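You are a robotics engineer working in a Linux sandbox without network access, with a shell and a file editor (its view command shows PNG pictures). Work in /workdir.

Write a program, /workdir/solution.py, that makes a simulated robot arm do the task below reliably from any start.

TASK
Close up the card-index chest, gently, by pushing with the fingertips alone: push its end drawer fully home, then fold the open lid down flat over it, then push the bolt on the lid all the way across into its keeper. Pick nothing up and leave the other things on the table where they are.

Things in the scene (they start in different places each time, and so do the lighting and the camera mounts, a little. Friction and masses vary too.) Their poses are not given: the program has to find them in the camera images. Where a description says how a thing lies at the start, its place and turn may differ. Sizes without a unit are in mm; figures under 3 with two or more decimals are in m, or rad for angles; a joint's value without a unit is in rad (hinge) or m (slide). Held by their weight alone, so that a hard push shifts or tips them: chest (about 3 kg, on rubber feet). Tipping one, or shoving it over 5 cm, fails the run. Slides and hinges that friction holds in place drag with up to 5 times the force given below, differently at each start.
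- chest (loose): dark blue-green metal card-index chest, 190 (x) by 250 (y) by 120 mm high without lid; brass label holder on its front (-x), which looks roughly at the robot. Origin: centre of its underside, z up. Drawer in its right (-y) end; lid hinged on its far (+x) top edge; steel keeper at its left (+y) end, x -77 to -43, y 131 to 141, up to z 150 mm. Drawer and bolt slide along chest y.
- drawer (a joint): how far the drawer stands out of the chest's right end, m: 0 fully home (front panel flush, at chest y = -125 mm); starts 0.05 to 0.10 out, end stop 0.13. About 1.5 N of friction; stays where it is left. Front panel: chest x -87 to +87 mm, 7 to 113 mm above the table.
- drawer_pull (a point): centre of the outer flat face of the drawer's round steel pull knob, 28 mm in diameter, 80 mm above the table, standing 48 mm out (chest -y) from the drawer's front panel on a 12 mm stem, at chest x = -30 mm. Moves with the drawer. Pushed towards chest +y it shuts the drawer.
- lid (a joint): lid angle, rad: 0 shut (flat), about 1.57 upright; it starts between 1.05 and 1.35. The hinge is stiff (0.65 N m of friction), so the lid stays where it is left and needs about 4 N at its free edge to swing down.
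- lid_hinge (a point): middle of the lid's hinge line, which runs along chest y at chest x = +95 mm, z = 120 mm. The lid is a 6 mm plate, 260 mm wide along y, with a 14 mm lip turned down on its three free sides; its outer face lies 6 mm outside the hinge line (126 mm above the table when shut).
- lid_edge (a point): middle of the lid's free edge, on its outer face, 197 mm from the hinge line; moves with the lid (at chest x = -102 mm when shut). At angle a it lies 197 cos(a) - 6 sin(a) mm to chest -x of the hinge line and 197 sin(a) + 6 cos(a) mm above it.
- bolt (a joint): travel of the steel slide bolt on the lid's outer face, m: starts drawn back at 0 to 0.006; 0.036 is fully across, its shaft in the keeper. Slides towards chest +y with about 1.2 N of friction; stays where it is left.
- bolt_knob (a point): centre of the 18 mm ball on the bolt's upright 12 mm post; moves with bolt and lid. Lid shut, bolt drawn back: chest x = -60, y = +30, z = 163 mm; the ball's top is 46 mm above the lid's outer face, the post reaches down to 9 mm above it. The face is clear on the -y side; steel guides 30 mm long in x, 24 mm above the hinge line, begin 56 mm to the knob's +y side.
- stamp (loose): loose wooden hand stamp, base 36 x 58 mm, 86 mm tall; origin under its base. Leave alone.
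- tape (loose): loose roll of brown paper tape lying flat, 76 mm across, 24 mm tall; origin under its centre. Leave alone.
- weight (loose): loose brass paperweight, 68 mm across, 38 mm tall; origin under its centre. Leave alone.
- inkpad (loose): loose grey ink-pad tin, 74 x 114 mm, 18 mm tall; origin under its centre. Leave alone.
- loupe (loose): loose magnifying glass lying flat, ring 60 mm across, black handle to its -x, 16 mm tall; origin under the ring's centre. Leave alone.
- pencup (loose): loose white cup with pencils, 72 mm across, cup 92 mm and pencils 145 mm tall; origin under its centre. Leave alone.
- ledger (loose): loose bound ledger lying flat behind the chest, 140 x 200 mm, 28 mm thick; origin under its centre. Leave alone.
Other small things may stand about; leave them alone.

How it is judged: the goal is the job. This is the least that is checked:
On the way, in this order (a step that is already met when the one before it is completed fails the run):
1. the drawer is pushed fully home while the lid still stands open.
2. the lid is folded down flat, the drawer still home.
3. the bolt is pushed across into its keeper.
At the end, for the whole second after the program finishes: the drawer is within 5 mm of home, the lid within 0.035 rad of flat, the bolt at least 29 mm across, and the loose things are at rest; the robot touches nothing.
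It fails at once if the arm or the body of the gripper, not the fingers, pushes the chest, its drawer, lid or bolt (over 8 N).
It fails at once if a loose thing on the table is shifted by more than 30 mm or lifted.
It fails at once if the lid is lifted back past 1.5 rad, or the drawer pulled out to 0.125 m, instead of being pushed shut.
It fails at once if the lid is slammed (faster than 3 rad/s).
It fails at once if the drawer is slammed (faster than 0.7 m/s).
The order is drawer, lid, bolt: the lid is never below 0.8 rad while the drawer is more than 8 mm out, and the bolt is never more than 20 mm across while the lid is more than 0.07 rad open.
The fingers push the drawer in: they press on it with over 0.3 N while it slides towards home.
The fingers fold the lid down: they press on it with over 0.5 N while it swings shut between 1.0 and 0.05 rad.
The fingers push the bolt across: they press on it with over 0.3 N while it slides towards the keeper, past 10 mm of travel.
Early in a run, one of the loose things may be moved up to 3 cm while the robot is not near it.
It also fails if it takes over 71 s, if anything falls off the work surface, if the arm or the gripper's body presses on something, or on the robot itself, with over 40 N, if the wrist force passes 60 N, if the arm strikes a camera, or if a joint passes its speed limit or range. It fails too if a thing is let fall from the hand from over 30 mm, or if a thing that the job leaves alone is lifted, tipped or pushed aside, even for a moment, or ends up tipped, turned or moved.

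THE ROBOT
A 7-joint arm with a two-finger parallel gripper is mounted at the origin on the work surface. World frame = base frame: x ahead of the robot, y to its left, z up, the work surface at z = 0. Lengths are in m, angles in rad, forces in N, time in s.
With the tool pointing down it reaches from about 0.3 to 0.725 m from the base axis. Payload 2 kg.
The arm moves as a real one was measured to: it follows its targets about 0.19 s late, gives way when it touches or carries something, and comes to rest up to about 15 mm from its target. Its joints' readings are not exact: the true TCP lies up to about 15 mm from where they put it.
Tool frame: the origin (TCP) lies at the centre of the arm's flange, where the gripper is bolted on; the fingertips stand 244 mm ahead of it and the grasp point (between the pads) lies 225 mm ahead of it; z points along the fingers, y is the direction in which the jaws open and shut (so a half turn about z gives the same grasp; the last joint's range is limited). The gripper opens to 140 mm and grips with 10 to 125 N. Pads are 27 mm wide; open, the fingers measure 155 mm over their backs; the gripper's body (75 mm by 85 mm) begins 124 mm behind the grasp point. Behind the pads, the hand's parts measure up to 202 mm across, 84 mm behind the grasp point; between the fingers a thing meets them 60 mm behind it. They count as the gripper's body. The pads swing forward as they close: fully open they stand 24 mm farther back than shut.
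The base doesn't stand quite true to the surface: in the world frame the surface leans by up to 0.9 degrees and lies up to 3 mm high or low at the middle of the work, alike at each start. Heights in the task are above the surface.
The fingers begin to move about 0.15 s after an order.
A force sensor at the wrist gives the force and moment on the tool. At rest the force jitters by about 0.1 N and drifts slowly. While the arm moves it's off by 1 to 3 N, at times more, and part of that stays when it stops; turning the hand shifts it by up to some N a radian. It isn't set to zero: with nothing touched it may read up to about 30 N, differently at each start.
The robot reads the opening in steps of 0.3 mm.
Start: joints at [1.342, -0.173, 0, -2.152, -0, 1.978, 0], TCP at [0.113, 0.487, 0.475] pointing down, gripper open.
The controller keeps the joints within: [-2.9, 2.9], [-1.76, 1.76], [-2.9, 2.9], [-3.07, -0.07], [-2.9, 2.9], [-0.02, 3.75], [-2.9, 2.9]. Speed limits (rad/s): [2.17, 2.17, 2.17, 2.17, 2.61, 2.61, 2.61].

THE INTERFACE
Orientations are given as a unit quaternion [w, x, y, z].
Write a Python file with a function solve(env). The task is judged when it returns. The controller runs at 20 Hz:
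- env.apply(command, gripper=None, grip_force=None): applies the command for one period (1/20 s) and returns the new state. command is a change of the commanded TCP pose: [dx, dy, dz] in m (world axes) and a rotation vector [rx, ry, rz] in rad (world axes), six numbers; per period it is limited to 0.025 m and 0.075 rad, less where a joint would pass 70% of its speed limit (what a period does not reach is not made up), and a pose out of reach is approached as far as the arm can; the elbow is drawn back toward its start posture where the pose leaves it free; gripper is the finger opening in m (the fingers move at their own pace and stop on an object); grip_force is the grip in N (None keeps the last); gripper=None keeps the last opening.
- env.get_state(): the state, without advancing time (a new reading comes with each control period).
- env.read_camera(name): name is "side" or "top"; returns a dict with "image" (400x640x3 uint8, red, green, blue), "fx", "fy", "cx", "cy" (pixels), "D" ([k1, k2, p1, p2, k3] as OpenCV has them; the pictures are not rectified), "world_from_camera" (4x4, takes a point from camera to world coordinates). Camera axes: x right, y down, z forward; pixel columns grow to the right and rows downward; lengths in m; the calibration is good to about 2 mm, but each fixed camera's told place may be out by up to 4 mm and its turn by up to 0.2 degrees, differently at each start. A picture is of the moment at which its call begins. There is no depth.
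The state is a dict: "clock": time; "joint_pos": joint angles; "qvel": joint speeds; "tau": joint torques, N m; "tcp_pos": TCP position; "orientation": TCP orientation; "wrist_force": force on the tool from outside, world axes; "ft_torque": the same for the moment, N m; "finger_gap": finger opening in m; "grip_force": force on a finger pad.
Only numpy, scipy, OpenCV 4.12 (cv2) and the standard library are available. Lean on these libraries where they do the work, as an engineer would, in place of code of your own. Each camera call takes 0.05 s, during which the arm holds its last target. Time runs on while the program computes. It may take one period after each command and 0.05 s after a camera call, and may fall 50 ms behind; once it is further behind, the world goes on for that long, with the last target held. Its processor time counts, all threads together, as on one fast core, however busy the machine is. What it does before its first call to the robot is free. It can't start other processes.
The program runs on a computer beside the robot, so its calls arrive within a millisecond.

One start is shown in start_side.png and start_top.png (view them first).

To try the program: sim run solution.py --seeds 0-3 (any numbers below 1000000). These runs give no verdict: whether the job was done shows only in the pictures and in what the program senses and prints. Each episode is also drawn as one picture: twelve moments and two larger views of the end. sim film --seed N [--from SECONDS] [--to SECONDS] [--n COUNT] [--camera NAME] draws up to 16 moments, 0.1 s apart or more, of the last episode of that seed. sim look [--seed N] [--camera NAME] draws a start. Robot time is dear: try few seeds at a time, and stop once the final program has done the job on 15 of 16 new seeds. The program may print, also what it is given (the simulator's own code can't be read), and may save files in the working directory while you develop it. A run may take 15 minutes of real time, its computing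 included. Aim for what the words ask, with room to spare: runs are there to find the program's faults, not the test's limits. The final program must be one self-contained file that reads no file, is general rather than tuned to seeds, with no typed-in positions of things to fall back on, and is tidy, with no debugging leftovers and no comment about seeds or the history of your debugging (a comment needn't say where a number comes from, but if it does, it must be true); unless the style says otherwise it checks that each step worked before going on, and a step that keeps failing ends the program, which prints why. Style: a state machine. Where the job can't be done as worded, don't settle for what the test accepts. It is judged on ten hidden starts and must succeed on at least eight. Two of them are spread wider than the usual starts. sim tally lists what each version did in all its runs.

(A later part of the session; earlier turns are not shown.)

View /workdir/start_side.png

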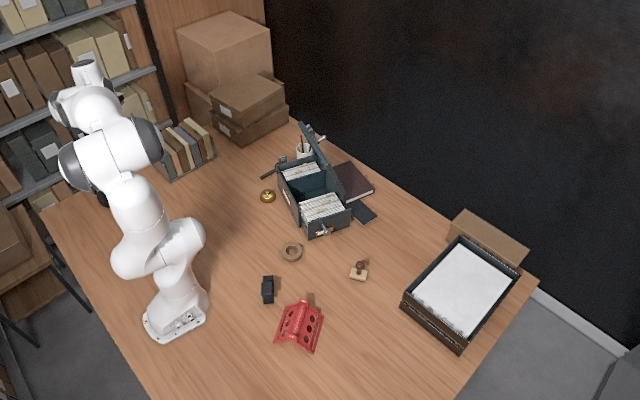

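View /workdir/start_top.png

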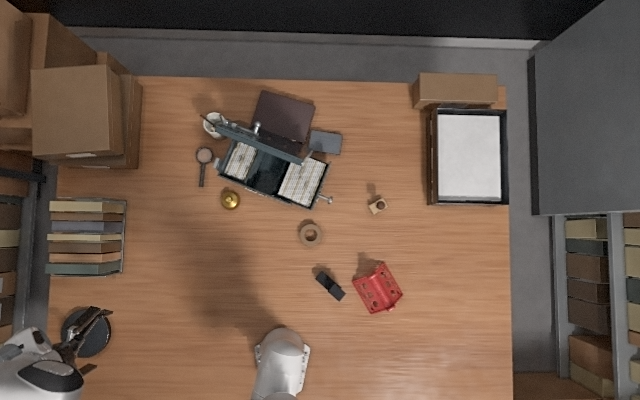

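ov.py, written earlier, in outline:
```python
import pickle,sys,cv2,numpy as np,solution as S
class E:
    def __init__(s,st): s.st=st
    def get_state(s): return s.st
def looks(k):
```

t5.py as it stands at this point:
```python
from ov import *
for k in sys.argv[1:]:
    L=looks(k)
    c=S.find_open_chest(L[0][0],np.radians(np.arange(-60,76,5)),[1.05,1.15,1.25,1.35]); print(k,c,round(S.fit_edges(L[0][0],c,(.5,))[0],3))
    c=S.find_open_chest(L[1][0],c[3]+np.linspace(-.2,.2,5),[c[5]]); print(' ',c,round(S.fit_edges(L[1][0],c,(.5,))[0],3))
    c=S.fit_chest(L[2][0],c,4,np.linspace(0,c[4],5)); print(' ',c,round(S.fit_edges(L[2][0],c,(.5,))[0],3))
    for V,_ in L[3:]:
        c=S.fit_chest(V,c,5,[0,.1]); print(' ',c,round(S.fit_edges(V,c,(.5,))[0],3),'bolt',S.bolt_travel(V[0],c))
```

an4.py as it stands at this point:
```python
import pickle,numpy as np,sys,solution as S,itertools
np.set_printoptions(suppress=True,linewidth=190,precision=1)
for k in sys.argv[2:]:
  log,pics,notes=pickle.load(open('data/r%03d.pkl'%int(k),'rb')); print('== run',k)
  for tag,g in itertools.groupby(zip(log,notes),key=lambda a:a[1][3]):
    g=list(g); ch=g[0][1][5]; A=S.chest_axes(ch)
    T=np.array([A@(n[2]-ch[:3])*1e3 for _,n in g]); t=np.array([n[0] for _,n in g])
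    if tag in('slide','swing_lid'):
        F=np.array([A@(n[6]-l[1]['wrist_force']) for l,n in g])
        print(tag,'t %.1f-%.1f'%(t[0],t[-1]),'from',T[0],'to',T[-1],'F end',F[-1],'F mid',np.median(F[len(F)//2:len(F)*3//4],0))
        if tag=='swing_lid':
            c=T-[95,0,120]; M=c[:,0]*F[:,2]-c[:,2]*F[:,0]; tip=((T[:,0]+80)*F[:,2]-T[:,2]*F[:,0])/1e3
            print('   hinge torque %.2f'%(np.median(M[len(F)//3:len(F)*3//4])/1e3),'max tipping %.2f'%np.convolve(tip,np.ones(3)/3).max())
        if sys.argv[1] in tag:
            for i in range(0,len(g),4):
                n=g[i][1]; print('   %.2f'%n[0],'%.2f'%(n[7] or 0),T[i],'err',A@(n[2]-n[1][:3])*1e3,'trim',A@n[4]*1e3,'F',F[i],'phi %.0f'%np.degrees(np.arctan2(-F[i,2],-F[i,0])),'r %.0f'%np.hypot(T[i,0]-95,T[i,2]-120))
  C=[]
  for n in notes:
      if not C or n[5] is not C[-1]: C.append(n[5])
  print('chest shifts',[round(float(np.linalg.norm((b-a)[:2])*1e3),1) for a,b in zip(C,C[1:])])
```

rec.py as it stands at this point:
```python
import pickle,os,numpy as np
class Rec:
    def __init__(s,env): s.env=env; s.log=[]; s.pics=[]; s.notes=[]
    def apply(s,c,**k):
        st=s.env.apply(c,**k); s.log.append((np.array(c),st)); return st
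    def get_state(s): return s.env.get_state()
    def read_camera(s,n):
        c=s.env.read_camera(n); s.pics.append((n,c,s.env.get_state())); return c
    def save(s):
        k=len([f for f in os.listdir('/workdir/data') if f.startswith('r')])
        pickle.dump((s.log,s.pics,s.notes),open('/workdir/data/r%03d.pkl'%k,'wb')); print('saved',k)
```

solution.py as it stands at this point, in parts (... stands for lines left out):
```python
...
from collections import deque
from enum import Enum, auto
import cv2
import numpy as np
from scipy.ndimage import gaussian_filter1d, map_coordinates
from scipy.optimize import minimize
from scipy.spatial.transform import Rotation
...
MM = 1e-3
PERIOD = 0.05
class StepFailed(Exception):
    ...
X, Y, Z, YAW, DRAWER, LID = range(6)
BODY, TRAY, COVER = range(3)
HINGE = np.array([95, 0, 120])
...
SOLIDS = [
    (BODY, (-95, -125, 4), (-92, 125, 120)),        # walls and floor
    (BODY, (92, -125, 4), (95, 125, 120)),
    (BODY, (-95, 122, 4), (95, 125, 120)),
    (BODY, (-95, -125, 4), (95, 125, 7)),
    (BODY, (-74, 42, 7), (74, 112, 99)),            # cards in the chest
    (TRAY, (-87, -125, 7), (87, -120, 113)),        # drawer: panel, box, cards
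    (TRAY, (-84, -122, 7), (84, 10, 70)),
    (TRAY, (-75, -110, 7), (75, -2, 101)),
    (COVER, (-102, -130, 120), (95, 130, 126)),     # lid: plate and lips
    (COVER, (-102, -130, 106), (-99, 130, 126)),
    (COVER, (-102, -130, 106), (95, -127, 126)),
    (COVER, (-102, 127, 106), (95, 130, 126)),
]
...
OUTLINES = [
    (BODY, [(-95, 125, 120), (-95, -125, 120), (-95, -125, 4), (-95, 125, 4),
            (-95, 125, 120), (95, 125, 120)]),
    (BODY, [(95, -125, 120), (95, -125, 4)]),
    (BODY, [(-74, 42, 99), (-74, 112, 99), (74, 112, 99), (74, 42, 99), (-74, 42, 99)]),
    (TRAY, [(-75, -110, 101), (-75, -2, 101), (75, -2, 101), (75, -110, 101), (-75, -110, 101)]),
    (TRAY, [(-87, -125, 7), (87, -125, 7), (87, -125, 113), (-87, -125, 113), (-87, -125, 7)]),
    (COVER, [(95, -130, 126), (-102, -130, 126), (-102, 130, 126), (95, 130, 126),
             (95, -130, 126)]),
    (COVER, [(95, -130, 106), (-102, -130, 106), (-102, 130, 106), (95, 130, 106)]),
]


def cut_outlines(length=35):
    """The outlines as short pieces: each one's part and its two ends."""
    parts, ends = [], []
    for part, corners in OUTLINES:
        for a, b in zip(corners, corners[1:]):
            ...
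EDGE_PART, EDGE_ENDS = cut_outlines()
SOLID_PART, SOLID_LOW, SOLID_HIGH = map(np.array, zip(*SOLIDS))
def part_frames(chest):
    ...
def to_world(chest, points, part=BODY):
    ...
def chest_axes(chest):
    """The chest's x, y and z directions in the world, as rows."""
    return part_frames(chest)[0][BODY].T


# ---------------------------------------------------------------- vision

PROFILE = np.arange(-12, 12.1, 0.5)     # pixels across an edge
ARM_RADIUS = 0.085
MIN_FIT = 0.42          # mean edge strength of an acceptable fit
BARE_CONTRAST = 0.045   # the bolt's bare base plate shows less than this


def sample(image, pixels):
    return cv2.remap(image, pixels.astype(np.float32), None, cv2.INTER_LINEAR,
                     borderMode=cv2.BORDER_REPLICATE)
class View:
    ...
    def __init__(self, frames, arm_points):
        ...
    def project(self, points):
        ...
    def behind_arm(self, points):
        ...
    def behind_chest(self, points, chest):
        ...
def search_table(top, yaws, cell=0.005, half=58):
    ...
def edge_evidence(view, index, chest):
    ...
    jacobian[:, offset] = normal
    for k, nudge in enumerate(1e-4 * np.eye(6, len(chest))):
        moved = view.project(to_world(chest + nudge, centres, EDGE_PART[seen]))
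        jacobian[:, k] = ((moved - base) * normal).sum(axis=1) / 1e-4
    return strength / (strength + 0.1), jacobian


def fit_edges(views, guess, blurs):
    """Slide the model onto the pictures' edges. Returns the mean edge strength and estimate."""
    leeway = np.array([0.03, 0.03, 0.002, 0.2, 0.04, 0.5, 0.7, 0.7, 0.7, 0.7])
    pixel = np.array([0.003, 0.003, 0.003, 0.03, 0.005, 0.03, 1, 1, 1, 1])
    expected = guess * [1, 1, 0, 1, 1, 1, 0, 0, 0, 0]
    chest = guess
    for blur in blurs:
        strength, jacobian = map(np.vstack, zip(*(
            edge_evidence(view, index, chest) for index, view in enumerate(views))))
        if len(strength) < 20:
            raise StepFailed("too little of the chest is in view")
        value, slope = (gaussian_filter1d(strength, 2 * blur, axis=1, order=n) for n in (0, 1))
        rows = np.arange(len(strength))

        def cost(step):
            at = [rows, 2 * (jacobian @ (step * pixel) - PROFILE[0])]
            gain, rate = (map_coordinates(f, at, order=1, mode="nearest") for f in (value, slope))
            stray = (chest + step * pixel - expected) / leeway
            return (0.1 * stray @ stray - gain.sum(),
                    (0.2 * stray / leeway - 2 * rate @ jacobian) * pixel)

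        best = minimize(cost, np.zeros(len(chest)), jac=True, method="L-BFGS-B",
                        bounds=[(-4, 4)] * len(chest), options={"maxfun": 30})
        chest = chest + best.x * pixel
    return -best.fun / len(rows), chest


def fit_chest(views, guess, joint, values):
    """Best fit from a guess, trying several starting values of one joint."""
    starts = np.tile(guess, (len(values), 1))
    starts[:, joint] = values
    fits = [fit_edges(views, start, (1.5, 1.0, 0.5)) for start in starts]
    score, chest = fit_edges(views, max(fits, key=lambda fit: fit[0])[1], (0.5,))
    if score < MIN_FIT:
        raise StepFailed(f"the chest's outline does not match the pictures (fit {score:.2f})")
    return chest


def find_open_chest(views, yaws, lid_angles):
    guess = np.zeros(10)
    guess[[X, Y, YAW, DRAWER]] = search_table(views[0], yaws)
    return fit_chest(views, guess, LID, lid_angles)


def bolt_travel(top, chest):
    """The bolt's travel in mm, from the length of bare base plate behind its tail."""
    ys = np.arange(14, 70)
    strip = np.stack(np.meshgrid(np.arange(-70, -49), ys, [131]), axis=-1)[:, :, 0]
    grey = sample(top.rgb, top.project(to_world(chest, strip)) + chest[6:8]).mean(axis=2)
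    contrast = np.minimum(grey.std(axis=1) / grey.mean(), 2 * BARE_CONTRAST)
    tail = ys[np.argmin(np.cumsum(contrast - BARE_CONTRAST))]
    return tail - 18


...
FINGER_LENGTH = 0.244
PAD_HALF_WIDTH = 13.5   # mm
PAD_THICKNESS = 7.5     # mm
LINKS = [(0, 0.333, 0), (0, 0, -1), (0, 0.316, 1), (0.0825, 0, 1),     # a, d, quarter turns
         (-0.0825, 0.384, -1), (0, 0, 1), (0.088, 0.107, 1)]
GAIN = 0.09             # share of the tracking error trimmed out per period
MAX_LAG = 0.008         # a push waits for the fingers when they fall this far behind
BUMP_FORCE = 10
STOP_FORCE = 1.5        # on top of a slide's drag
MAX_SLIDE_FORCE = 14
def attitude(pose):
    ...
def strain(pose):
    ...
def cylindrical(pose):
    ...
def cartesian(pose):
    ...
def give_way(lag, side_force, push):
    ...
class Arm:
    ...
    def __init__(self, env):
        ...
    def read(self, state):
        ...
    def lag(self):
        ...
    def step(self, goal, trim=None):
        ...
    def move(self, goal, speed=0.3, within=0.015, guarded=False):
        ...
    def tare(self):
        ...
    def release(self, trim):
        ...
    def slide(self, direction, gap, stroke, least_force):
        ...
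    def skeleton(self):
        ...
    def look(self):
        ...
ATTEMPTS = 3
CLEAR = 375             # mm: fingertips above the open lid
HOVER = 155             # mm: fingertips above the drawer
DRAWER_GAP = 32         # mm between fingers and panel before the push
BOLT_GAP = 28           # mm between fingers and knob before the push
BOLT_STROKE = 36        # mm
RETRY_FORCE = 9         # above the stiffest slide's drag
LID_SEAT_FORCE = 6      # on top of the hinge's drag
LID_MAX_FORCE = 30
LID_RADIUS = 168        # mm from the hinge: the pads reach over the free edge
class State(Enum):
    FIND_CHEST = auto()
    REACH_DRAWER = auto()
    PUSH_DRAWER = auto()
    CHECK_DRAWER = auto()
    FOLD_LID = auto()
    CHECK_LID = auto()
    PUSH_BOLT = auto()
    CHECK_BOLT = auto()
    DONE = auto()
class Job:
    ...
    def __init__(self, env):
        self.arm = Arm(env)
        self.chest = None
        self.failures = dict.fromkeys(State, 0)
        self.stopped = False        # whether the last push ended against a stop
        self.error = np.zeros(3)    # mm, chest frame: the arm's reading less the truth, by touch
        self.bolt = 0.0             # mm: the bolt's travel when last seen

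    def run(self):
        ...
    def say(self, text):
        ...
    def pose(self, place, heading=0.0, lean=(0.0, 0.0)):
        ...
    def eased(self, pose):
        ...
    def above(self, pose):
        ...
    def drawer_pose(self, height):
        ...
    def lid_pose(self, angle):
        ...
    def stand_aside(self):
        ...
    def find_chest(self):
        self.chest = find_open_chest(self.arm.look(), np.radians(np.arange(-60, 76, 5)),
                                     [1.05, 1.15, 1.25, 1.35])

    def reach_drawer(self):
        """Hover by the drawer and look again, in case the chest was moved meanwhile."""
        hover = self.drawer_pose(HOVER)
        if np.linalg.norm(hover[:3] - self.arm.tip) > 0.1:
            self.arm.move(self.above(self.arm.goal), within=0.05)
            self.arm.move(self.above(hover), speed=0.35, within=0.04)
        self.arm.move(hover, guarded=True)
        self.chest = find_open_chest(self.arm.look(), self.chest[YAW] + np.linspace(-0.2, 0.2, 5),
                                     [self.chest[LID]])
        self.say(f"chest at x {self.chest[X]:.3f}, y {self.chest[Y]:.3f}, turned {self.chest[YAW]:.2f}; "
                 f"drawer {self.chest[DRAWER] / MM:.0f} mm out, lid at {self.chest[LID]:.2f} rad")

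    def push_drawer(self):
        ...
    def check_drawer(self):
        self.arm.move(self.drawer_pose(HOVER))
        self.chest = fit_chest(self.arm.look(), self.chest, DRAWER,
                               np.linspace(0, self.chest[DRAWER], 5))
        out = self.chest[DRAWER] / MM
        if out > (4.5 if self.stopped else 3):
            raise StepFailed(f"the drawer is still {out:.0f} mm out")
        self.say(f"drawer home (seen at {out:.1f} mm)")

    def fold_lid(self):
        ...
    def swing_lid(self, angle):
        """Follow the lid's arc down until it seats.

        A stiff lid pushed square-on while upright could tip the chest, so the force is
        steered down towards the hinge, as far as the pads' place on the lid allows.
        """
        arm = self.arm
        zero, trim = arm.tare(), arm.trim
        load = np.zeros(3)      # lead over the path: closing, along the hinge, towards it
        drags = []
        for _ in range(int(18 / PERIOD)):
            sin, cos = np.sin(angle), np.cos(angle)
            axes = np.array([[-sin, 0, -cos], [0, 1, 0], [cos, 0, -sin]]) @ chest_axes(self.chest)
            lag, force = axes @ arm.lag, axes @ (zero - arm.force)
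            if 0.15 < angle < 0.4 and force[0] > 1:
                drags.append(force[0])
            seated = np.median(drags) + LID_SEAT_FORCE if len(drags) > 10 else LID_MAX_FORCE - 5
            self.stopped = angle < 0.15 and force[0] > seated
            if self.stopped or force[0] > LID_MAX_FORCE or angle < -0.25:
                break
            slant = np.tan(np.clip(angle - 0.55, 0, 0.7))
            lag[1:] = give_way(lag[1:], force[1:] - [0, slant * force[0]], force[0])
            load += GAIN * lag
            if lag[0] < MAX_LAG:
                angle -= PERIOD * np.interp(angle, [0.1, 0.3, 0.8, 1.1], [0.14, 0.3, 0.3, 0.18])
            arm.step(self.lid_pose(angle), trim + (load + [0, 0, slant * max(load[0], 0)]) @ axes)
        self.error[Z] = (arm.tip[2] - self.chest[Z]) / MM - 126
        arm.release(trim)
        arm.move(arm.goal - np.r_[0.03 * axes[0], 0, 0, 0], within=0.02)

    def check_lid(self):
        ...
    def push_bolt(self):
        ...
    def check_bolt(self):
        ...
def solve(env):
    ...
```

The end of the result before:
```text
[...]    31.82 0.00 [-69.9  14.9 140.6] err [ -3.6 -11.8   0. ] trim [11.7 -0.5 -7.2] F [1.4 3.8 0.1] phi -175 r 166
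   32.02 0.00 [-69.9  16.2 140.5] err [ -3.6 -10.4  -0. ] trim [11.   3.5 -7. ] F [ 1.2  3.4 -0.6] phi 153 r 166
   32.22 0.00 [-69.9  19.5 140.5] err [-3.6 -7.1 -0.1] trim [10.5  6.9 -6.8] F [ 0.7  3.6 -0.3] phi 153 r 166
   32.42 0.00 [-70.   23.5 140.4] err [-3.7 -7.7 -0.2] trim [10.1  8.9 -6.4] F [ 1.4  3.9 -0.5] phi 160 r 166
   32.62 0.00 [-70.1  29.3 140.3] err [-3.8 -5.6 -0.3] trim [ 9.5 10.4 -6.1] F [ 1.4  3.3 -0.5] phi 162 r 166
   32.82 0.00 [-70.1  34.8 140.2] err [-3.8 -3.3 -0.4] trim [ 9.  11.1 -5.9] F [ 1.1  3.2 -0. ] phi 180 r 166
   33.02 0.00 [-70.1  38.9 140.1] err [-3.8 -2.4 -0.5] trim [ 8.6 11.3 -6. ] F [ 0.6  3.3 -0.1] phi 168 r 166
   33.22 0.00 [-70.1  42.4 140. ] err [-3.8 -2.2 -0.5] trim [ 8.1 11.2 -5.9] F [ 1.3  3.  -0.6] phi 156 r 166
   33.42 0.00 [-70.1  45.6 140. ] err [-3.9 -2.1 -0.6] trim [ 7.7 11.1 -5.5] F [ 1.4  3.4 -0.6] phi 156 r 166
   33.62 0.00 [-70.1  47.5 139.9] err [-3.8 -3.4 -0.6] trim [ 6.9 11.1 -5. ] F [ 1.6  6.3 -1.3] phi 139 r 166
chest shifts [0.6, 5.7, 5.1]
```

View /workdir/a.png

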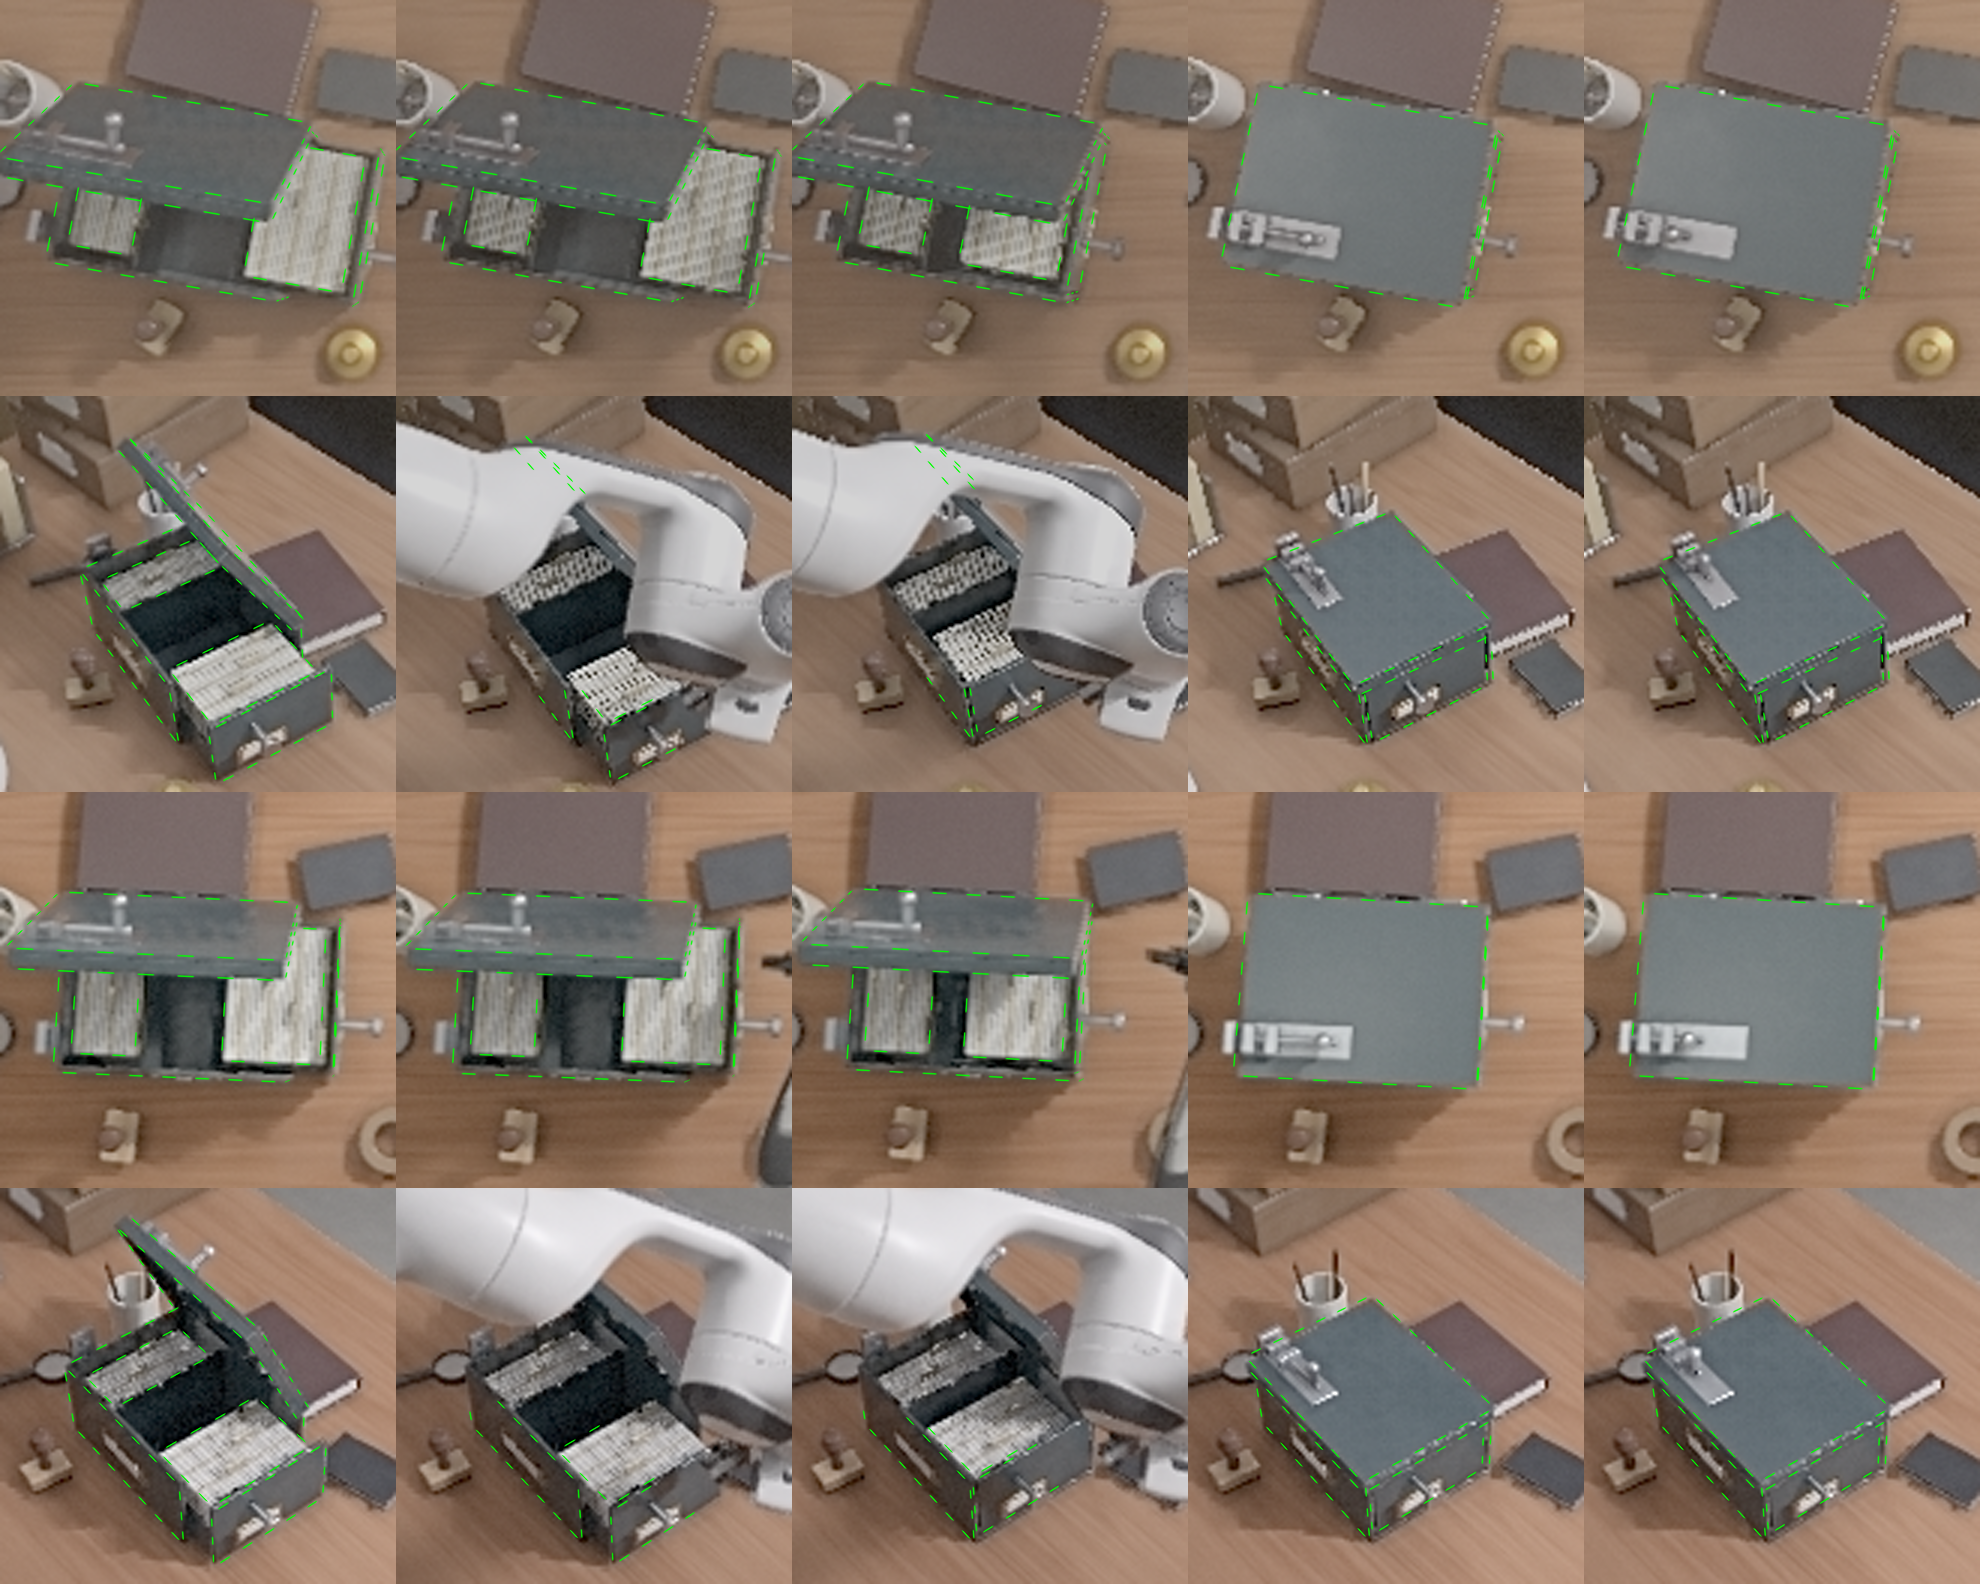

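```bash
cd /workdir; cat > t7.py <<'E'
from ov import *
acc=[]
for k in (5,6,7,8,9,10,11,13,15,16):
    V,c=looks(k)[-1]
    g=np.stack(np.meshgrid(np.arange(-110,-20),np.arange(-20,150),[128],indexing='ij'),-1)[:,:,0]
    acc.append(S.sample(V[0].rgb,V[0].project(S.to_world(c,g))+c[6:8]).mean(2))
m=np.mean(acc,0); gx=np.gradient(m[:,30:60].mean(1)); gy=np.gradient(m[40:60].mean(0))
print('x',gx.argmax()-110,gx.argmin()-110,'y',gy[:50].argmax()-20)
# force deviation in free moves
for k in range(5,17):
    log,pics,notes=pickle.load(open('data/r%03d.pkl'%k,'rb')); F=np.array([l[1]['wrist_force'] for l in log]); ok=np.array([n[3]=='move' for n in notes])
    print(k,round(max(np.linalg.norm(F[i+8:i+30]-F[i+8],axis=1).max() for i in range(len(F)-30) if ok[i:i+30].all()),1),end=' | ')
E
python3 t7.py
python3 - <<'E'
s=open('/workdir/solution.py').read()
def rep(a,b):
    global s
    assert s.count(a)>=1,a
    s=s.replace(a,b)
def between(a,b,new):
    global s
    i=s.index(a); j=s.index(b,i); s=s[:i]+new+s[j:]
rep("(95, 130, 106)]),\n]","(95, 130, 106)]),\n    (COVER, [(-77, 80, 128), (-77, 4, 128), (-43, 4, 128), (-43, 80, 128)]),    # bolt's plate\n]")
rep("def fit_edges(views, guess, blurs):","def fit_edges(views, chest, expected, blurs):")
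rep("    expected = guess * [1, 1, 0, 1, 1, 1, 0, 0, 0, 0]\n    chest = guess\n","")
between("    fits = [fit_edges","    if score < MIN_FIT",'''    fits = [fit_edges(views, start, start, (1.5, 1.0, 0.5)) for start in starts]
    best = np.argmax([score for score, _ in fits])
    score, chest = fit_edges(views, fits[best][1], starts[best], (0.5,))
''')
between("def find_open_chest","def bolt_travel",'''def find_open_chest(views, known, yaws, lid_angles):
    """Search the table afresh; only the height and camera offsets are taken from known."""
    guess = known.copy()
    guess[[X, Y, YAW, DRAWER]] = search_table(views[0], yaws)
    return fit_chest(views, guess, LID, lid_angles)


''')
rep('''find_open_chest(self.arm.look(), np.radians(np.arange(-60, 76, 5)),
                                     [1.05, 1.15, 1.25, 1.35])''','''find_open_chest(self.arm.look(), np.zeros(10),
                                     np.radians(np.arange(-60, 76, 5)), [1.05, 1.15, 1.25, 1.35])''')
rep('''find_open_chest(self.arm.look(), self.chest[YAW] + np.linspace(-0.2, 0.2, 5),
                                     [self.chest[LID]])''','''find_open_chest(self.arm.look(), self.chest,
                                     self.chest[YAW] + np.linspace(-0.2, 0.2, 5), [self.chest[LID]])''')
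rep('''        if out > (4.5 if self.stopped else 3):
''','''        firm = self.stopped and self.failures[State.CHECK_DRAWER]   # stalled above any drag
        if out > (8 if firm else 4):
''')
rep("        drags = []\n","        drags = self.lid_drags\n")
rep("        self.bolt = 0.0 ","        self.lid_drags = []         # forces felt while the lid swung freely\n        self.bolt = 0.0 ")
open('/workdir/solution.py','w').write(s)
E
cat > t5.py <<'E'
from ov import *
from multiprocessing import Pool
import copy
def alter(V,mode,rng):
    if not mode: return V
    out=[]
    for v in V:
        v=copy.copy(v); gain={1:[.35,.35,.35],2:[1.15,1,.8],3:[.9,1,1.15],4:[1.45]*3}[mode]
        v.rgb=np.clip(v.rgb*gain+rng.normal(0,2,v.rgb.shape),0,255).astype('f4'); out.append(v)
    return out
def one(a):
  k,mode=a; rng=np.random.default_rng(k)
  try:
    L=[alter(V,mode,rng) for V,_ in looks(k)]; sc=[]
    f=lambda V,c:sc.append(S.fit_edges(V,c,c,(.5,))[0])
    c0=c=S.find_open_chest(L[0],np.zeros(10),np.radians(np.arange(-60,76,5)),[1.05,1.15,1.25,1.35]); f(L[0],c)
    c1=c=S.find_open_chest(L[1],c,c[3]+np.linspace(-.2,.2,5),[c[5]]); f(L[1],c)
    c2=c=S.fit_chest(L[2],c,4,np.linspace(0,c[4],5)); f(L[2],c)
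    c3=c=S.fit_chest(L[3],c,5,[0,.1]); b0=S.bolt_travel(L[3][0],c); f(L[3],c)
    c=S.fit_chest(L[4],c,5,[0]); b1=S.bolt_travel(L[4][0],c)
    return '%d/%d %s shifts %s drawer %.1f lid %.3f bolt %d %d fit %.2f'%(k,mode,c0[[0,1,3,4,5]],[round(float(np.linalg.norm((x-c0)[:2])*1e3),1) for x in (c1,c2,c3)],c2[4]*1e3,c3[5],b0,b1,min(sc))
  except Exception as e: return a,e
for r in Pool(4).map(one,[(k,m) for k in range(5,17) for m in range(5)]): print(r)
E
echo; OMP_NUM_THREADS=1 python3 t5.py
```

```text
x -78 -42 y 9
5 12.9 | 6 9.8 | 7 10.9 | 8 9.7 | 9 8.7 | 10 10.5 | 11 10.5 | 12 9.7 | 13 10.3 | 14 9.2 | 15 9.4 | 16 11.0 | 
5/0 [0.424 0.179 0.64  0.088 1.241] shifts [0.7, 1.2, 0.7] drawer -1.3 lid -0.014 bolt 5 36 fit 0.59
5/1 [0.424 0.179 0.639 0.087 1.241] shifts [0.3, 0.3, 0.5] drawer -1.1 lid -0.014 bolt 5 34 fit 0.53
5/2 [0.424 0.18  0.641 0.087 1.24 ] shifts [0.4, 1.5, 1.1] drawer -0.1 lid -0.012 bolt 5 35 fit 0.59
5/3 [0.424 0.179 0.64  0.087 1.241] shifts [0.5, 0.3, 0.3] drawer -0.4 lid -0.015 bolt 5 36 fit 0.59
5/4 [0.424 0.179 0.64  0.087 1.24 ] shifts [0.2, 0.5, 0.3] drawer -0.3 lid -0.014 bolt 5 36 fit 0.60
6/0 [ 0.541  0.023 -0.416  0.084  1.217] shifts [2.3, 1.5, 2.8] drawer -1.6 lid -0.018 bolt -1 34 fit 0.57
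6/1 [ 0.541  0.024 -0.415  0.084  1.217] shifts [1.5, 1.0, 2.5] drawer -1.7 lid -0.021 bolt 0 36 fit 0.53
6/2 [ 0.541  0.023 -0.415  0.084  1.217] shifts [2.3, 1.6, 2.6] drawer -1.7 lid -0.022 bolt -1 34 fit 0.57
6/3 [ 0.541  0.024 -0.414  0.084  1.217] shifts [1.5, 1.7, 3.0] drawer -1.7 lid -0.029 bolt 0 36 fit 0.57
6/4 [ 0.541  0.023 -0.416  0.084  1.217] shifts [1.8, 1.0, 2.8] drawer -2.0 lid -0.018 bolt 1 36 fit 0.56
7/0 [0.582 0.023 0.27  0.059 1.25 ] shifts [1.5, 0.2, 2.5] drawer -1.0 lid -0.005 bolt -3 33 fit 0.55
7/1 [0.582 0.022 0.271 0.058 1.251] shifts [0.9, 0.6, 3.0] drawer -1.5 lid -0.008 bolt -3 31 fit 0.51
7/2 [0.582 0.022 0.272 0.058 1.252] shifts [0.6, 0.6, 3.3] drawer -0.9 lid -0.007 bolt -3 32 fit 0.55
7/3 [0.582 0.022 0.272 0.058 1.252] shifts [1.2, 0.3, 3.2] drawer -0.8 lid -0.011 bolt -3 32 fit 0.54
7/4 [0.582 0.022 0.272 0.058 1.252] shifts [1.0, 1.0, 2.8] drawer -0.7 lid -0.009 bolt -2 32 fit 0.55
8/0 [0.503 0.097 0.012 0.089 1.258] shifts [0.7, 0.6, 2.9] drawer -2.0 lid 0.001 bolt -1 34 fit 0.58
8/1 [0.503 0.098 0.013 0.091 1.254] shifts [1.4, 1.0, 3.1] drawer -1.9 lid 0.007 bolt -4 35 fit 0.55
8/2 [0.503 0.097 0.012 0.09  1.258] shifts [0.8, 0.7, 3.4] drawer -2.0 lid -0.003 bolt -3 33 fit 0.59
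8/3 [0.503 0.097 0.012 0.09  1.259] shifts [0.7, 0.8, 2.8] drawer -1.8 lid 0.002 bolt -2 34 fit 0.59
8/4 [0.503 0.097 0.012 0.09  1.257] shifts [0.6, 0.8, 2.8] drawer -0.9 lid 0.003 bolt -1 35 fit 0.60
9/0 [ 0.567  0.126 -0.299  0.065  1.086] shifts [2.3, 1.7, 2.7] drawer -0.6 lid -0.026 bolt 0 34 fit 0.50
9/1 [ 0.567  0.126 -0.298  0.065  1.088] shifts [1.3, 1.2, 1.5] drawer -1.1 lid -0.031 bolt 1 35 fit 0.47
9/2 [ 0.567  0.126 -0.298  0.065  1.087] shifts [1.3, 1.5, 1.0] drawer -0.3 lid -0.036 bolt 0 34 fit 0.51
9/3 [ 0.567  0.126 -0.298  0.065  1.088] shifts [1.5, 1.6, 1.2] drawer -1.7 lid -0.036 bolt 0 34 fit 0.51
9/4 [ 0.567  0.126 -0.298  0.065  1.088] shifts [2.3, 1.8, 2.1] drawer -1.6 lid -0.027 bolt 0 36 fit 0.50
10/0 [0.543 0.117 0.157 0.08  1.134] shifts [0.7, 0.7, 2.4] drawer -3.4 lid 0.012 bolt -2 35 fit 0.59
10/1 [0.543 0.117 0.155 0.08  1.134] shifts [0.8, 0.9, 2.3] drawer -0.1 lid 0.013 bolt -2 35 fit 0.55
10/2 [0.543 0.117 0.157 0.08  1.133] shifts [0.8, 0.3, 2.1] drawer -2.9 lid 0.013 bolt -2 38 fit 0.59
10/3 [0.543 0.116 0.156 0.08  1.135] shifts [1.1, 0.7, 2.5] drawer -3.4 lid 0.013 bolt -2 35 fit 0.59
10/4 [0.543 0.116 0.157 0.08  1.134] shifts [0.6, 0.9, 2.2] drawer -3.3 lid 0.014 bolt 0 35 fit 0.60
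11/0 [ 0.57  -0.069 -0.45   0.066  1.194] shifts [0.9, 1.2, 1.9] drawer -1.5 lid -0.002 bolt -2 32 fit 0.59
11/1 [ 0.57  -0.069 -0.449  0.066  1.196] shifts [1.5, 1.5, 3.3] drawer -1.1 lid -0.018 bolt -1 32 fit 0.55
11/2 [ 0.57  -0.07  -0.455  0.065  1.191] shifts [1.3, 1.0, 2.7] drawer -1.1 lid -0.018 bolt -2 31 fit 0.59
11/3 [ 0.57  -0.068 -0.449  0.066  1.195] shifts [1.0, 1.1, 3.0] drawer -1.4 lid -0.024 bolt -2 31 fit 0.59
11/4 [ 0.57  -0.068 -0.45   0.066  1.195] shifts [1.3, 1.3, 2.8] drawer -1.3 lid -0.024 bolt -2 31 fit 0.58
12/0 [ 0.504  0.181 -0.194  0.081  1.066] shifts [2.2, 2.4, 1.5] drawer -1.9 lid -0.041 bolt 0 38 fit 0.51
12/1 [ 0.505  0.182 -0.191  0.082  1.064] shifts [3.0, 0.5, 2.7] drawer -1.8 lid 0.034 bolt 5 36 fit 0.48
12/2 [ 0.504  0.182 -0.192  0.081  1.063] shifts [2.0, 2.6, 1.6] drawer -1.7 lid -0.037 bolt 2 37 fit 0.51
12/3 [ 0.504  0.182 -0.193  0.082  1.063] shifts [3.1, 2.9, 2.0] drawer -1.4 lid -0.039 bolt 2 38 fit 0.51
12/4 [ 0.504  0.182 -0.192  0.082  1.064] shifts [3.3, 0.8, 2.8] drawer -1.0 lid 0.043 bolt 6 37 fit 0.51
13/0 [ 0.526  0.081 -0.424  0.084  1.196] shifts [2.0, 2.2, 1.6] drawer -1.5 lid -0.011 bolt 0 32 fit 0.58
13/1 [ 0.526  0.081 -0.422  0.084  1.198] shifts [1.8, 3.1, 2.1] drawer -1.4 lid -0.010 bolt 0 31 fit 0.53
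13/2 [ 0.526  0.081 -0.422  0.084  1.197] shifts [2.4, 1.9, 2.0] drawer -1.4 lid -0.008 bolt 0 31 fit 0.58
13/3 [ 0.526  0.081 -0.424  0.084  1.196] shifts [1.8, 2.4, 1.7] drawer -1.4 lid -0.011 bolt 0 32 fit 0.58
13/4 [ 0.526  0.081 -0.424  0.084  1.195] shifts [1.9, 2.5, 1.7] drawer -1.5 lid -0.007 bolt 0 32 fit 0.57
14/0 [ 0.493  0.09  -0.052  0.052  1.159] shifts [2.0, 2.5, 2.7] drawer -4.6 lid 0.011 bolt 0 33 fit 0.61
14/1 [ 0.493  0.09  -0.055  0.052  1.158] shifts [1.3, 3.4, 1.7] drawer -4.5 lid 0.013 bolt 0 32 fit 0.57
14/2 [ 0.493  0.09  -0.052  0.052  1.159] shifts [1.7, 2.6, 3.3] drawer -4.2 lid 0.010 bolt 0 33 fit 0.61
14/3 [ 0.493  0.091 -0.048  0.052  1.159] shifts [1.3, 3.2, 1.9] drawer -4.7 lid 0.007 bolt 4 36 fit 0.61
14/4 [ 0.493  0.092 -0.048  0.052  1.159] shifts [1.0, 3.7, 2.2] drawer -4.6 lid 0.011 bolt 3 34 fit 0.62
15/0 [ 0.589 -0.052 -0.028  0.063  1.355] shifts [1.3, 1.9, 3.7] drawer -3.2 lid 0.004 bolt 2 34 fit 0.57
15/1 [ 0.588 -0.052 -0.033  0.064  1.352] shifts [1.3, 1.3, 2.7] drawer -3.1 lid 0.002 bolt 2 34 fit 0.54
15/2 [ 0.588 -0.053 -0.035  0.064  1.352] shifts [0.1, 1.2, 1.8] drawer -2.4 lid -0.005 bolt 2 34 fit 0.58
15/3 [ 0.588 -0.053 -0.032  0.064  1.352] shifts [1.4, 2.3, 3.6] drawer -3.1 lid 0.002 bolt 2 34 fit 0.58
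15/4 [ 0.588 -0.053 -0.032  0.064  1.353] shifts [0.7, 1.9, 3.7] drawer -3.2 lid 0.002 bolt 2 34 fit 0.59
16/0 [ 0.53   0.19  -0.229  0.073  1.25 ] shifts [1.5, 1.2, 2.3] drawer -2.2 lid -0.018 bolt -1 33 fit 0.57
16/1 [ 0.53   0.19  -0.229  0.073  1.251] shifts [1.9, 0.7, 2.1] drawer -2.8 lid -0.003 bolt 2 32 fit 0.52
16/2 [ 0.53   0.191 -0.229  0.073  1.25 ] shifts [1.8, 1.0, 0.5] drawer -3.0 lid 0.065 bolt 1 33 fit 0.57
16/3 [ 0.53   0.19  -0.229  0.073  1.25 ] shifts [1.9, 2.0, 4.4] drawer -3.0 lid -0.056 bolt -1 33 fit 0.58
16/4 [ 0.53   0.191 -0.229  0.073  1.25 ] shifts [1.8, 0.4, 1.8] drawer -1.9 lid 0.004 bolt 0 33 fit 0.56
```

```bash
cd /workdir; sed -i 's/(-77, 4, 128), (-43, 4, 128)/(-77, 9, 128), (-43, 9, 128)/; s/^MIN_FIT = 0.42/MIN_FIT = 0.36/; s/^ARM_RADIUS = 0.085/ARM_RADIUS = 0.09/' solution.py
OMP_NUM_THREADS=1 python3 t5.py | grep '/0' ; cat > t8.py <<'E'
from ov import *
V,c=looks(9)[0]; rng=np.random.default_rng(0)
print('wrong fits',np.sort([S.fit_edges(V,x,x,(1.5,1,.5))[0] for x in c+np.c_[rng.uniform(-.25,.25,(14,2)),np.zeros((14,8))]]))
for k in range(5,17):
    log,pics,notes=pickle.load(open('data/r%03d.pkl'%k,'rb')); F=np.array([l[1]['wrist_force'] for l in log]); ok=np.array([n[3]=='move' for n in notes])
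    print(k,round(max(np.linalg.norm(F[i:i+25]-F[i],axis=1).max() for i in range(25,len(F)-30) if ok[i-25:i+25].all()),1),end=' | ')
E
python3 t8.py
mk(){ cat > $1 <<E
import sys; sys.path.insert(0,'/workdir')
import solution as S, numpy as np, dev
OFF=np.array($2)*1e-3
read=S.Arm.read
def rd(a,st):
    st=dict(st); st['tcp_pos']=st['tcp_pos']+OFF; read(a,st)
S.Arm.read=rd
$3
solve=dev.solve
E
}
mk i1.py "[15,0,0]"; mk i2.py "[-15,0,0]"; mk i3.py "[0,-10,14]"; mk i4.py "[0,14,-14]"
mk i5.py "[0,0,0]" "
fc=S.Job.find_chest
def f(j): fc(j); j.chest[:2]+=[.02,.022]; j.chest[3]+=.1
S.Job.find_chest=f
sl=S.Arm.slide; n=[0]
def s(a,d,gap,stroke,least):
    n[0]+=1
    if n[0]==1: return sl(a,d,gap,stroke-.05,least)
    if n[0]==3: return sl(a,d,gap-.025,.005,least)
    return sl(a,d,gap,stroke,least)
S.Arm.slide=s"
mk i6.py "[0,0,0]" "
sw=S.Job.swing_lid; n=[0]
def s(j,a):
    n[0]+=1; P=S.PERIOD
    if n[0]==1:
        import builtins; S.range=lambda k:builtins.range(85 if k==360 else k)
    sw(j,a); S.__dict__.pop('range',None)
S.Job.swing_lid=s"
for i in 1 2 3 4 5 6; do echo "#### $i"; sim run i$i.py --seeds $((i==5?2:i==6?106:(i%2?107:2))) | grep -v '^1 run'; done; python3 an4.py none $(seq 17 22)
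```

```text
5/0 [0.424 0.179 0.64  0.087 1.241] shifts [0.1, 0.3, 0.9] drawer -0.4 lid -0.006 bolt 4 35 fit 0.59
6/0 [ 0.541  0.023 -0.417  0.084  1.217] shifts [2.3, 1.4, 2.3] drawer -1.9 lid -0.021 bolt 1 36 fit 0.58
7/0 [0.582 0.022 0.272 0.058 1.251] shifts [0.9, 0.6, 1.5] drawer -0.7 lid -0.001 bolt 0 35 fit 0.56
8/0 [0.503 0.097 0.012 0.089 1.258] shifts [0.6, 0.4, 2.9] drawer -2.0 lid -0.007 bolt 1 34 fit 0.60
9/0 [ 0.567  0.126 -0.299  0.065  1.085] shifts [2.1, 1.2, 1.4] drawer -0.8 lid -0.049 bolt 0 35 fit 0.51
10/0 [0.543 0.116 0.157 0.08  1.134] shifts [0.6, 0.7, 1.5] drawer -3.3 lid 0.009 bolt 0 37 fit 0.59
11/0 [ 0.57  -0.069 -0.451  0.066  1.194] shifts [1.8, 1.8, 1.6] drawer 0.0 lid -0.015 bolt 0 34 fit 0.59
12/0 [ 0.504  0.181 -0.193  0.081  1.064] shifts [3.2, 2.4, 1.7] drawer -2.1 lid -0.044 bolt 1 37 fit 0.52
13/0 [ 0.526  0.081 -0.424  0.084  1.195] shifts [1.9, 2.6, 1.6] drawer -1.9 lid -0.014 bolt 2 34 fit 0.59
14/0 [ 0.493  0.091 -0.047  0.052  1.159] shifts [1.6, 3.0, 1.9] drawer -4.2 lid 0.008 bolt 4 36 fit 0.61
15/0 [ 0.588 -0.053 -0.032  0.063  1.352] shifts [1.5, 2.1, 3.4] drawer -2.8 lid 0.001 bolt 3 35 fit 0.59
16/0 [ 0.53   0.19  -0.229  0.073  1.25 ] shifts [1.4, 1.9, 4.2] drawer -2.8 lid -0.079 bolt -1 33 fit 0.58
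wrong fits [0.226 0.229 0.241 0.243 0.244 0.246 0.247 0.294 0.297 0.303 0.305 0.31  0.362 0.394]
5 12.9 | 6 9.3 | 7 10.9 | 8 9.7 | 9 7.9 | 10 8.9 | 11 10.4 | 12 9.9 | 13 10.3 | 14 8.9 | 15 9.4 | 16 8.7 | #### 1
seed 107: ran (44.58 s, 0.97 s of it while the program computed)
  peaks (forces smoothed over 0.04 s; joint_speed as a share of its limit): {'wrist_N': 10.66, 'joint_speed': 0.53}
  printed:
      5.7 s  chest at x 0.493, y 0.092, turned -0.04; drawer 52 mm out, lid at 1.16 rad
     12.7 s  drawer home (seen at -4.0 mm)
     26.1 s  lid flat (seen at 0.003 rad)
     34.0 s  CHECK_BOLT failed: the bolt is only 0 mm across
     43.0 s  bolt across (seen at 36 mm)
     43.0 s  the chest is closed and bolted
    height err [ 0.         -3.88240638  0.1925142 ]
    saved 17
seed 107 drawn, picture: /workdir/pics/film_30_107.png
#### 2
seed 2: ran (37.87 s, 0.77 s of it while the program computed)
  peaks (forces smoothed over 0.04 s; joint_speed as a share of its limit): {'wrist_N': 12.01, 'joint_speed': 0.57}
  printed:
      5.3 s  chest at x 0.504, y 0.096, turned 0.01; drawer 90 mm out, lid at 1.25 rad
     13.3 s  drawer home (seen at -0.7 mm)
     28.4 s  lid flat (seen at -0.014 rad)
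     36.3 s  bolt across (seen at 36 mm)
     36.3 s  the chest is closed and bolted
    height err [ 0.         -4.3129527  -3.67816644]
    saved 18
seed 2 drawn, picture: /workdir/pics/film_31_2.png
#### 3
seed 107: ran (36.38 s, 1.23 s of it while the program computed)
  peaks (forces smoothed over 0.04 s; joint_speed as a share of its limit): {'wrist_N': 10.88, 'joint_speed': 0.52}
  printed:
      5.7 s  chest at x 0.493, y 0.092, turned -0.04; drawer 52 mm out, lid at 1.16 rad
     12.3 s  drawer home (seen at -4.2 mm)
     25.6 s  lid flat (seen at -0.003 rad)
     34.8 s  bolt across (seen at 35 mm)
     34.8 s  the chest is closed and bolted
    height err [  0.         -14.8760428   14.15481964]
    saved 19
seed 107 drawn, picture: /workdir/pics/film_32_107.png
#### 4
seed 2: ran (38.92 s, 0.42 s of it while the program computed)
  peaks (forces smoothed over 0.04 s; joint_speed as a share of its limit): {'wrist_N': 11.95, 'joint_speed': 0.58}
  printed:
      5.1 s  chest at x 0.504, y 0.096, turned 0.01; drawer 90 mm out, lid at 1.25 rad
     13.9 s  drawer home (seen at -0.8 mm)
     29.2 s  lid flat (seen at -0.002 rad)
     37.4 s  bolt across (seen at 34 mm)
     37.4 s  the chest is closed and bolted
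    height err [  0.           9.6529224  -17.47330083]
    saved 20
seed 2 drawn, picture: /workdir/pics/film_33_2.png
#### 5
seed 2: ran (52.53 s, 0.83 s of it while the program computed)
  peaks (forces smoothed over 0.04 s; joint_speed as a share of its limit): {'wrist_N': 10.86, 'joint_speed': 0.57}
  printed:
      5.3 s  chest at x 0.503, y 0.097, turned 0.01; drawer 90 mm out, lid at 1.25 rad
     12.7 s  CHECK_DRAWER failed: the drawer is still 40 mm out
     20.1 s  drawer home (seen at -0.6 mm)
     34.6 s  lid flat (seen at -0.024 rad)
     42.3 s  CHECK_BOLT failed: the bolt is only 3 mm across
     51.0 s  bolt across (seen at 34 mm)
     51.0 s  the chest is closed and bolted
    height err [ 0.         -6.36742064 -4.23037488]
    saved 21
seed 2 drawn, picture: /workdir/pics/film_34_2.png
#### 6
seed 106: ran (45.27 s, 0.97 s of it while the program computed)
  peaks (forces smoothed over 0.04 s; joint_speed as a share of its limit): {'wrist_N': 11.11, 'joint_speed': 0.52}
  printed:
      5.5 s  chest at x 0.588, y -0.052, turned -0.03; drawer 63 mm out, lid at 1.36 rad
     13.1 s  drawer home (seen at -3.0 mm)
     23.8 s  CHECK_LID failed: the lid did not seat (seen at 0.86 rad)
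     35.5 s  lid flat (seen at 0.003 rad)
     43.7 s  bolt across (seen at 35 mm)
     43.7 s  the chest is closed and bolted
    height err [ 0.         -3.50127734  1.08086132]
    saved 22
seed 106 drawn, picture: /workdir/pics/film_35_106.png
== run 17
slide t 7.6-11.1 from [  39.8 -220.9   68.1] to [  50.2 -142.4   75.6] F end [-0.3  7.2 -1. ] F mid [-0.7  4.6  0.1]
swing_lid t 16.8-23.8 from [ 85.  -35.6 286.3] to [-52.5 -40.1 126.2] F end [  0.3   0.8 -10.9] F mid [-4.6 -0.4 -1.7]
   hinge torque 0.69 max tipping 1.67
slide t 29.0-31.4 from [-66.9 -18.1 139.6] to [-69.   39.4 145.1] F end [ 2.6  3.4 -2.2] F mid [ 0.7  2.6 -0.1]
slide t 36.9-40.5 from [-54.8 -18.7 139.6] to [-56.   48.7 142.2] F end [ 1.3  9.7 -1.2] F mid [ 0.4  3.1 -0.1]
chest shifts [1.5, 4.4, 3.2, 1.4]
== run 18
slide t 7.2-11.6 from [  39.9 -258.9   68.8] to [  48.9 -142.8   76.2] F end [-2.6  5.8 -0.3] F mid [-3.7  3.9 -0.1]
swing_lid t 17.5-26.1 from [ 99.9 -35.2 287.3] to [-64.1 -37.9 122.3] F end [  2.1   0.2 -11.1] F mid [-2.5 -0.6 -4.3]
   hinge torque 0.77 max tipping 1.71
slide t 31.3-33.9 from [-66.5 -18.3 135.4] to [-67.2  43.8 138.6] F end [ 2.3  4.1 -0.4] F mid [-0.2  1.4  1.5]
chest shifts [0.6, 1.0, 2.6]
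== run 19
slide t 7.8-10.7 from [  39.4 -221.6   68.1] to [  51.8 -153.4   74. ] F end [-0.2  7.  -0.7] F mid [0.1 4.7 0.2]
swing_lid t 16.4-23.3 from [ 85.1 -35.5 286.1] to [-50.1 -38.7 140.2] F end [ -1.6   0.  -10.1] F mid [-5.5 -0.6 -1.3]
   hinge torque 0.79 max tipping 1.73
slide t 29.1-32.4 from [-64.7 -28.8 157. ] to [-69.6  38.8 156.5] F end [ 1.7  6.5 -1.7] F mid [ 0.9  3.6 -0.4]
chest shifts [1.5, 4.5, 3.3]
== run 20
slide t 7.0-12.2 from [  39.9 -258.8   68.7] to [  45.9 -128.8   76. ] F end [ 0.   6.2 -0.4] F mid [-1.   3.9 -0.1]
swing_lid t 18.1-26.8 from [ 99.9 -35.4 287.5] to [-66.  -37.3 108.5] F end [  5.4   0.1 -10.1] F mid [-2.1  0.2 -3.5]
   hinge torque 0.68 max tipping 1.76
slide t 32.1-34.9 from [-66.7  -4.9 121.9] to [-67.5  59.  124.8] F end [ 2.   4.8 -1.1] F mid [-0.3  2.   1.4]
chest shifts [0.6, 0.7, 1.9]
== run 21
slide t 7.8-11.1 from [  43.9 -260.2   76.8] to [  47.1 -186.8   72.5] F end [-4.   3.2 -0.3] F mid [-3.5  3.7  0.4]
slide t 15.2-18.5 from [  43.9 -210.1   74.9] to [  48.2 -144.9   74.3] F end [ 1.   9.5 -1.2] F mid [-0.4  3.7 -0.1]
swing_lid t 24.2-32.2 from [ 99.7 -35.3 287.5] to [-55.9 -37.4 121.8] F end [ 2.4 -0.1 -9.7] F mid [-2.2 -0.1 -3. ]
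   hinge torque 0.61 max tipping 1.72
slide t 37.5-39.8 from [-66.9 -20.9 135.1] to [-68.    8.7 138.7] F end [-0.   2.2  1.2] F mid [0.  0.3 0.1]
slide t 45.2-48.6 from [-54.9 -21.  135.1] to [-54.6  44.7 138.2] F end [ 0.8  9.7 -0.5] F mid [0.9 1.7 1. ]
chest shifts [29.3, 1.5, 0.4, 2.6, 1.0]
== run 22
slide t 7.5-11.4 from [  41.1 -231.3   71.1] to [  47.1 -142.    74.7] F end [-0.1  7.9 -0.2] F mid [-0.8  5.3  0.3]
swing_lid t 17.2-21.4 from [117.9 -37.4 286.5] to [ 14.  -35.1 255.6] F end [-4.9  1.  -1.9] F mid [-2.6 -0.2 -5.6]
   hinge torque 0.70 max tipping 1.63
swing_lid t 27.3-33.0 from [ 37.5 -34.9 272.4] to [-54.  -34.6 127.1] F end [  0.7  -0.3 -10.1] F mid [-2.3  0.4 -3.1]
   hinge torque 0.64 max tipping 1.50
slide t 38.4-41.4 from [-66.8 -17.5 141. ] to [-66.4  44.1 143.6] F end [ 0.3  5.9 -0.1] F mid [-0.4  3.8 -0. ]
chest shifts [1.3, 1.2, 1.8, 1.3]
```

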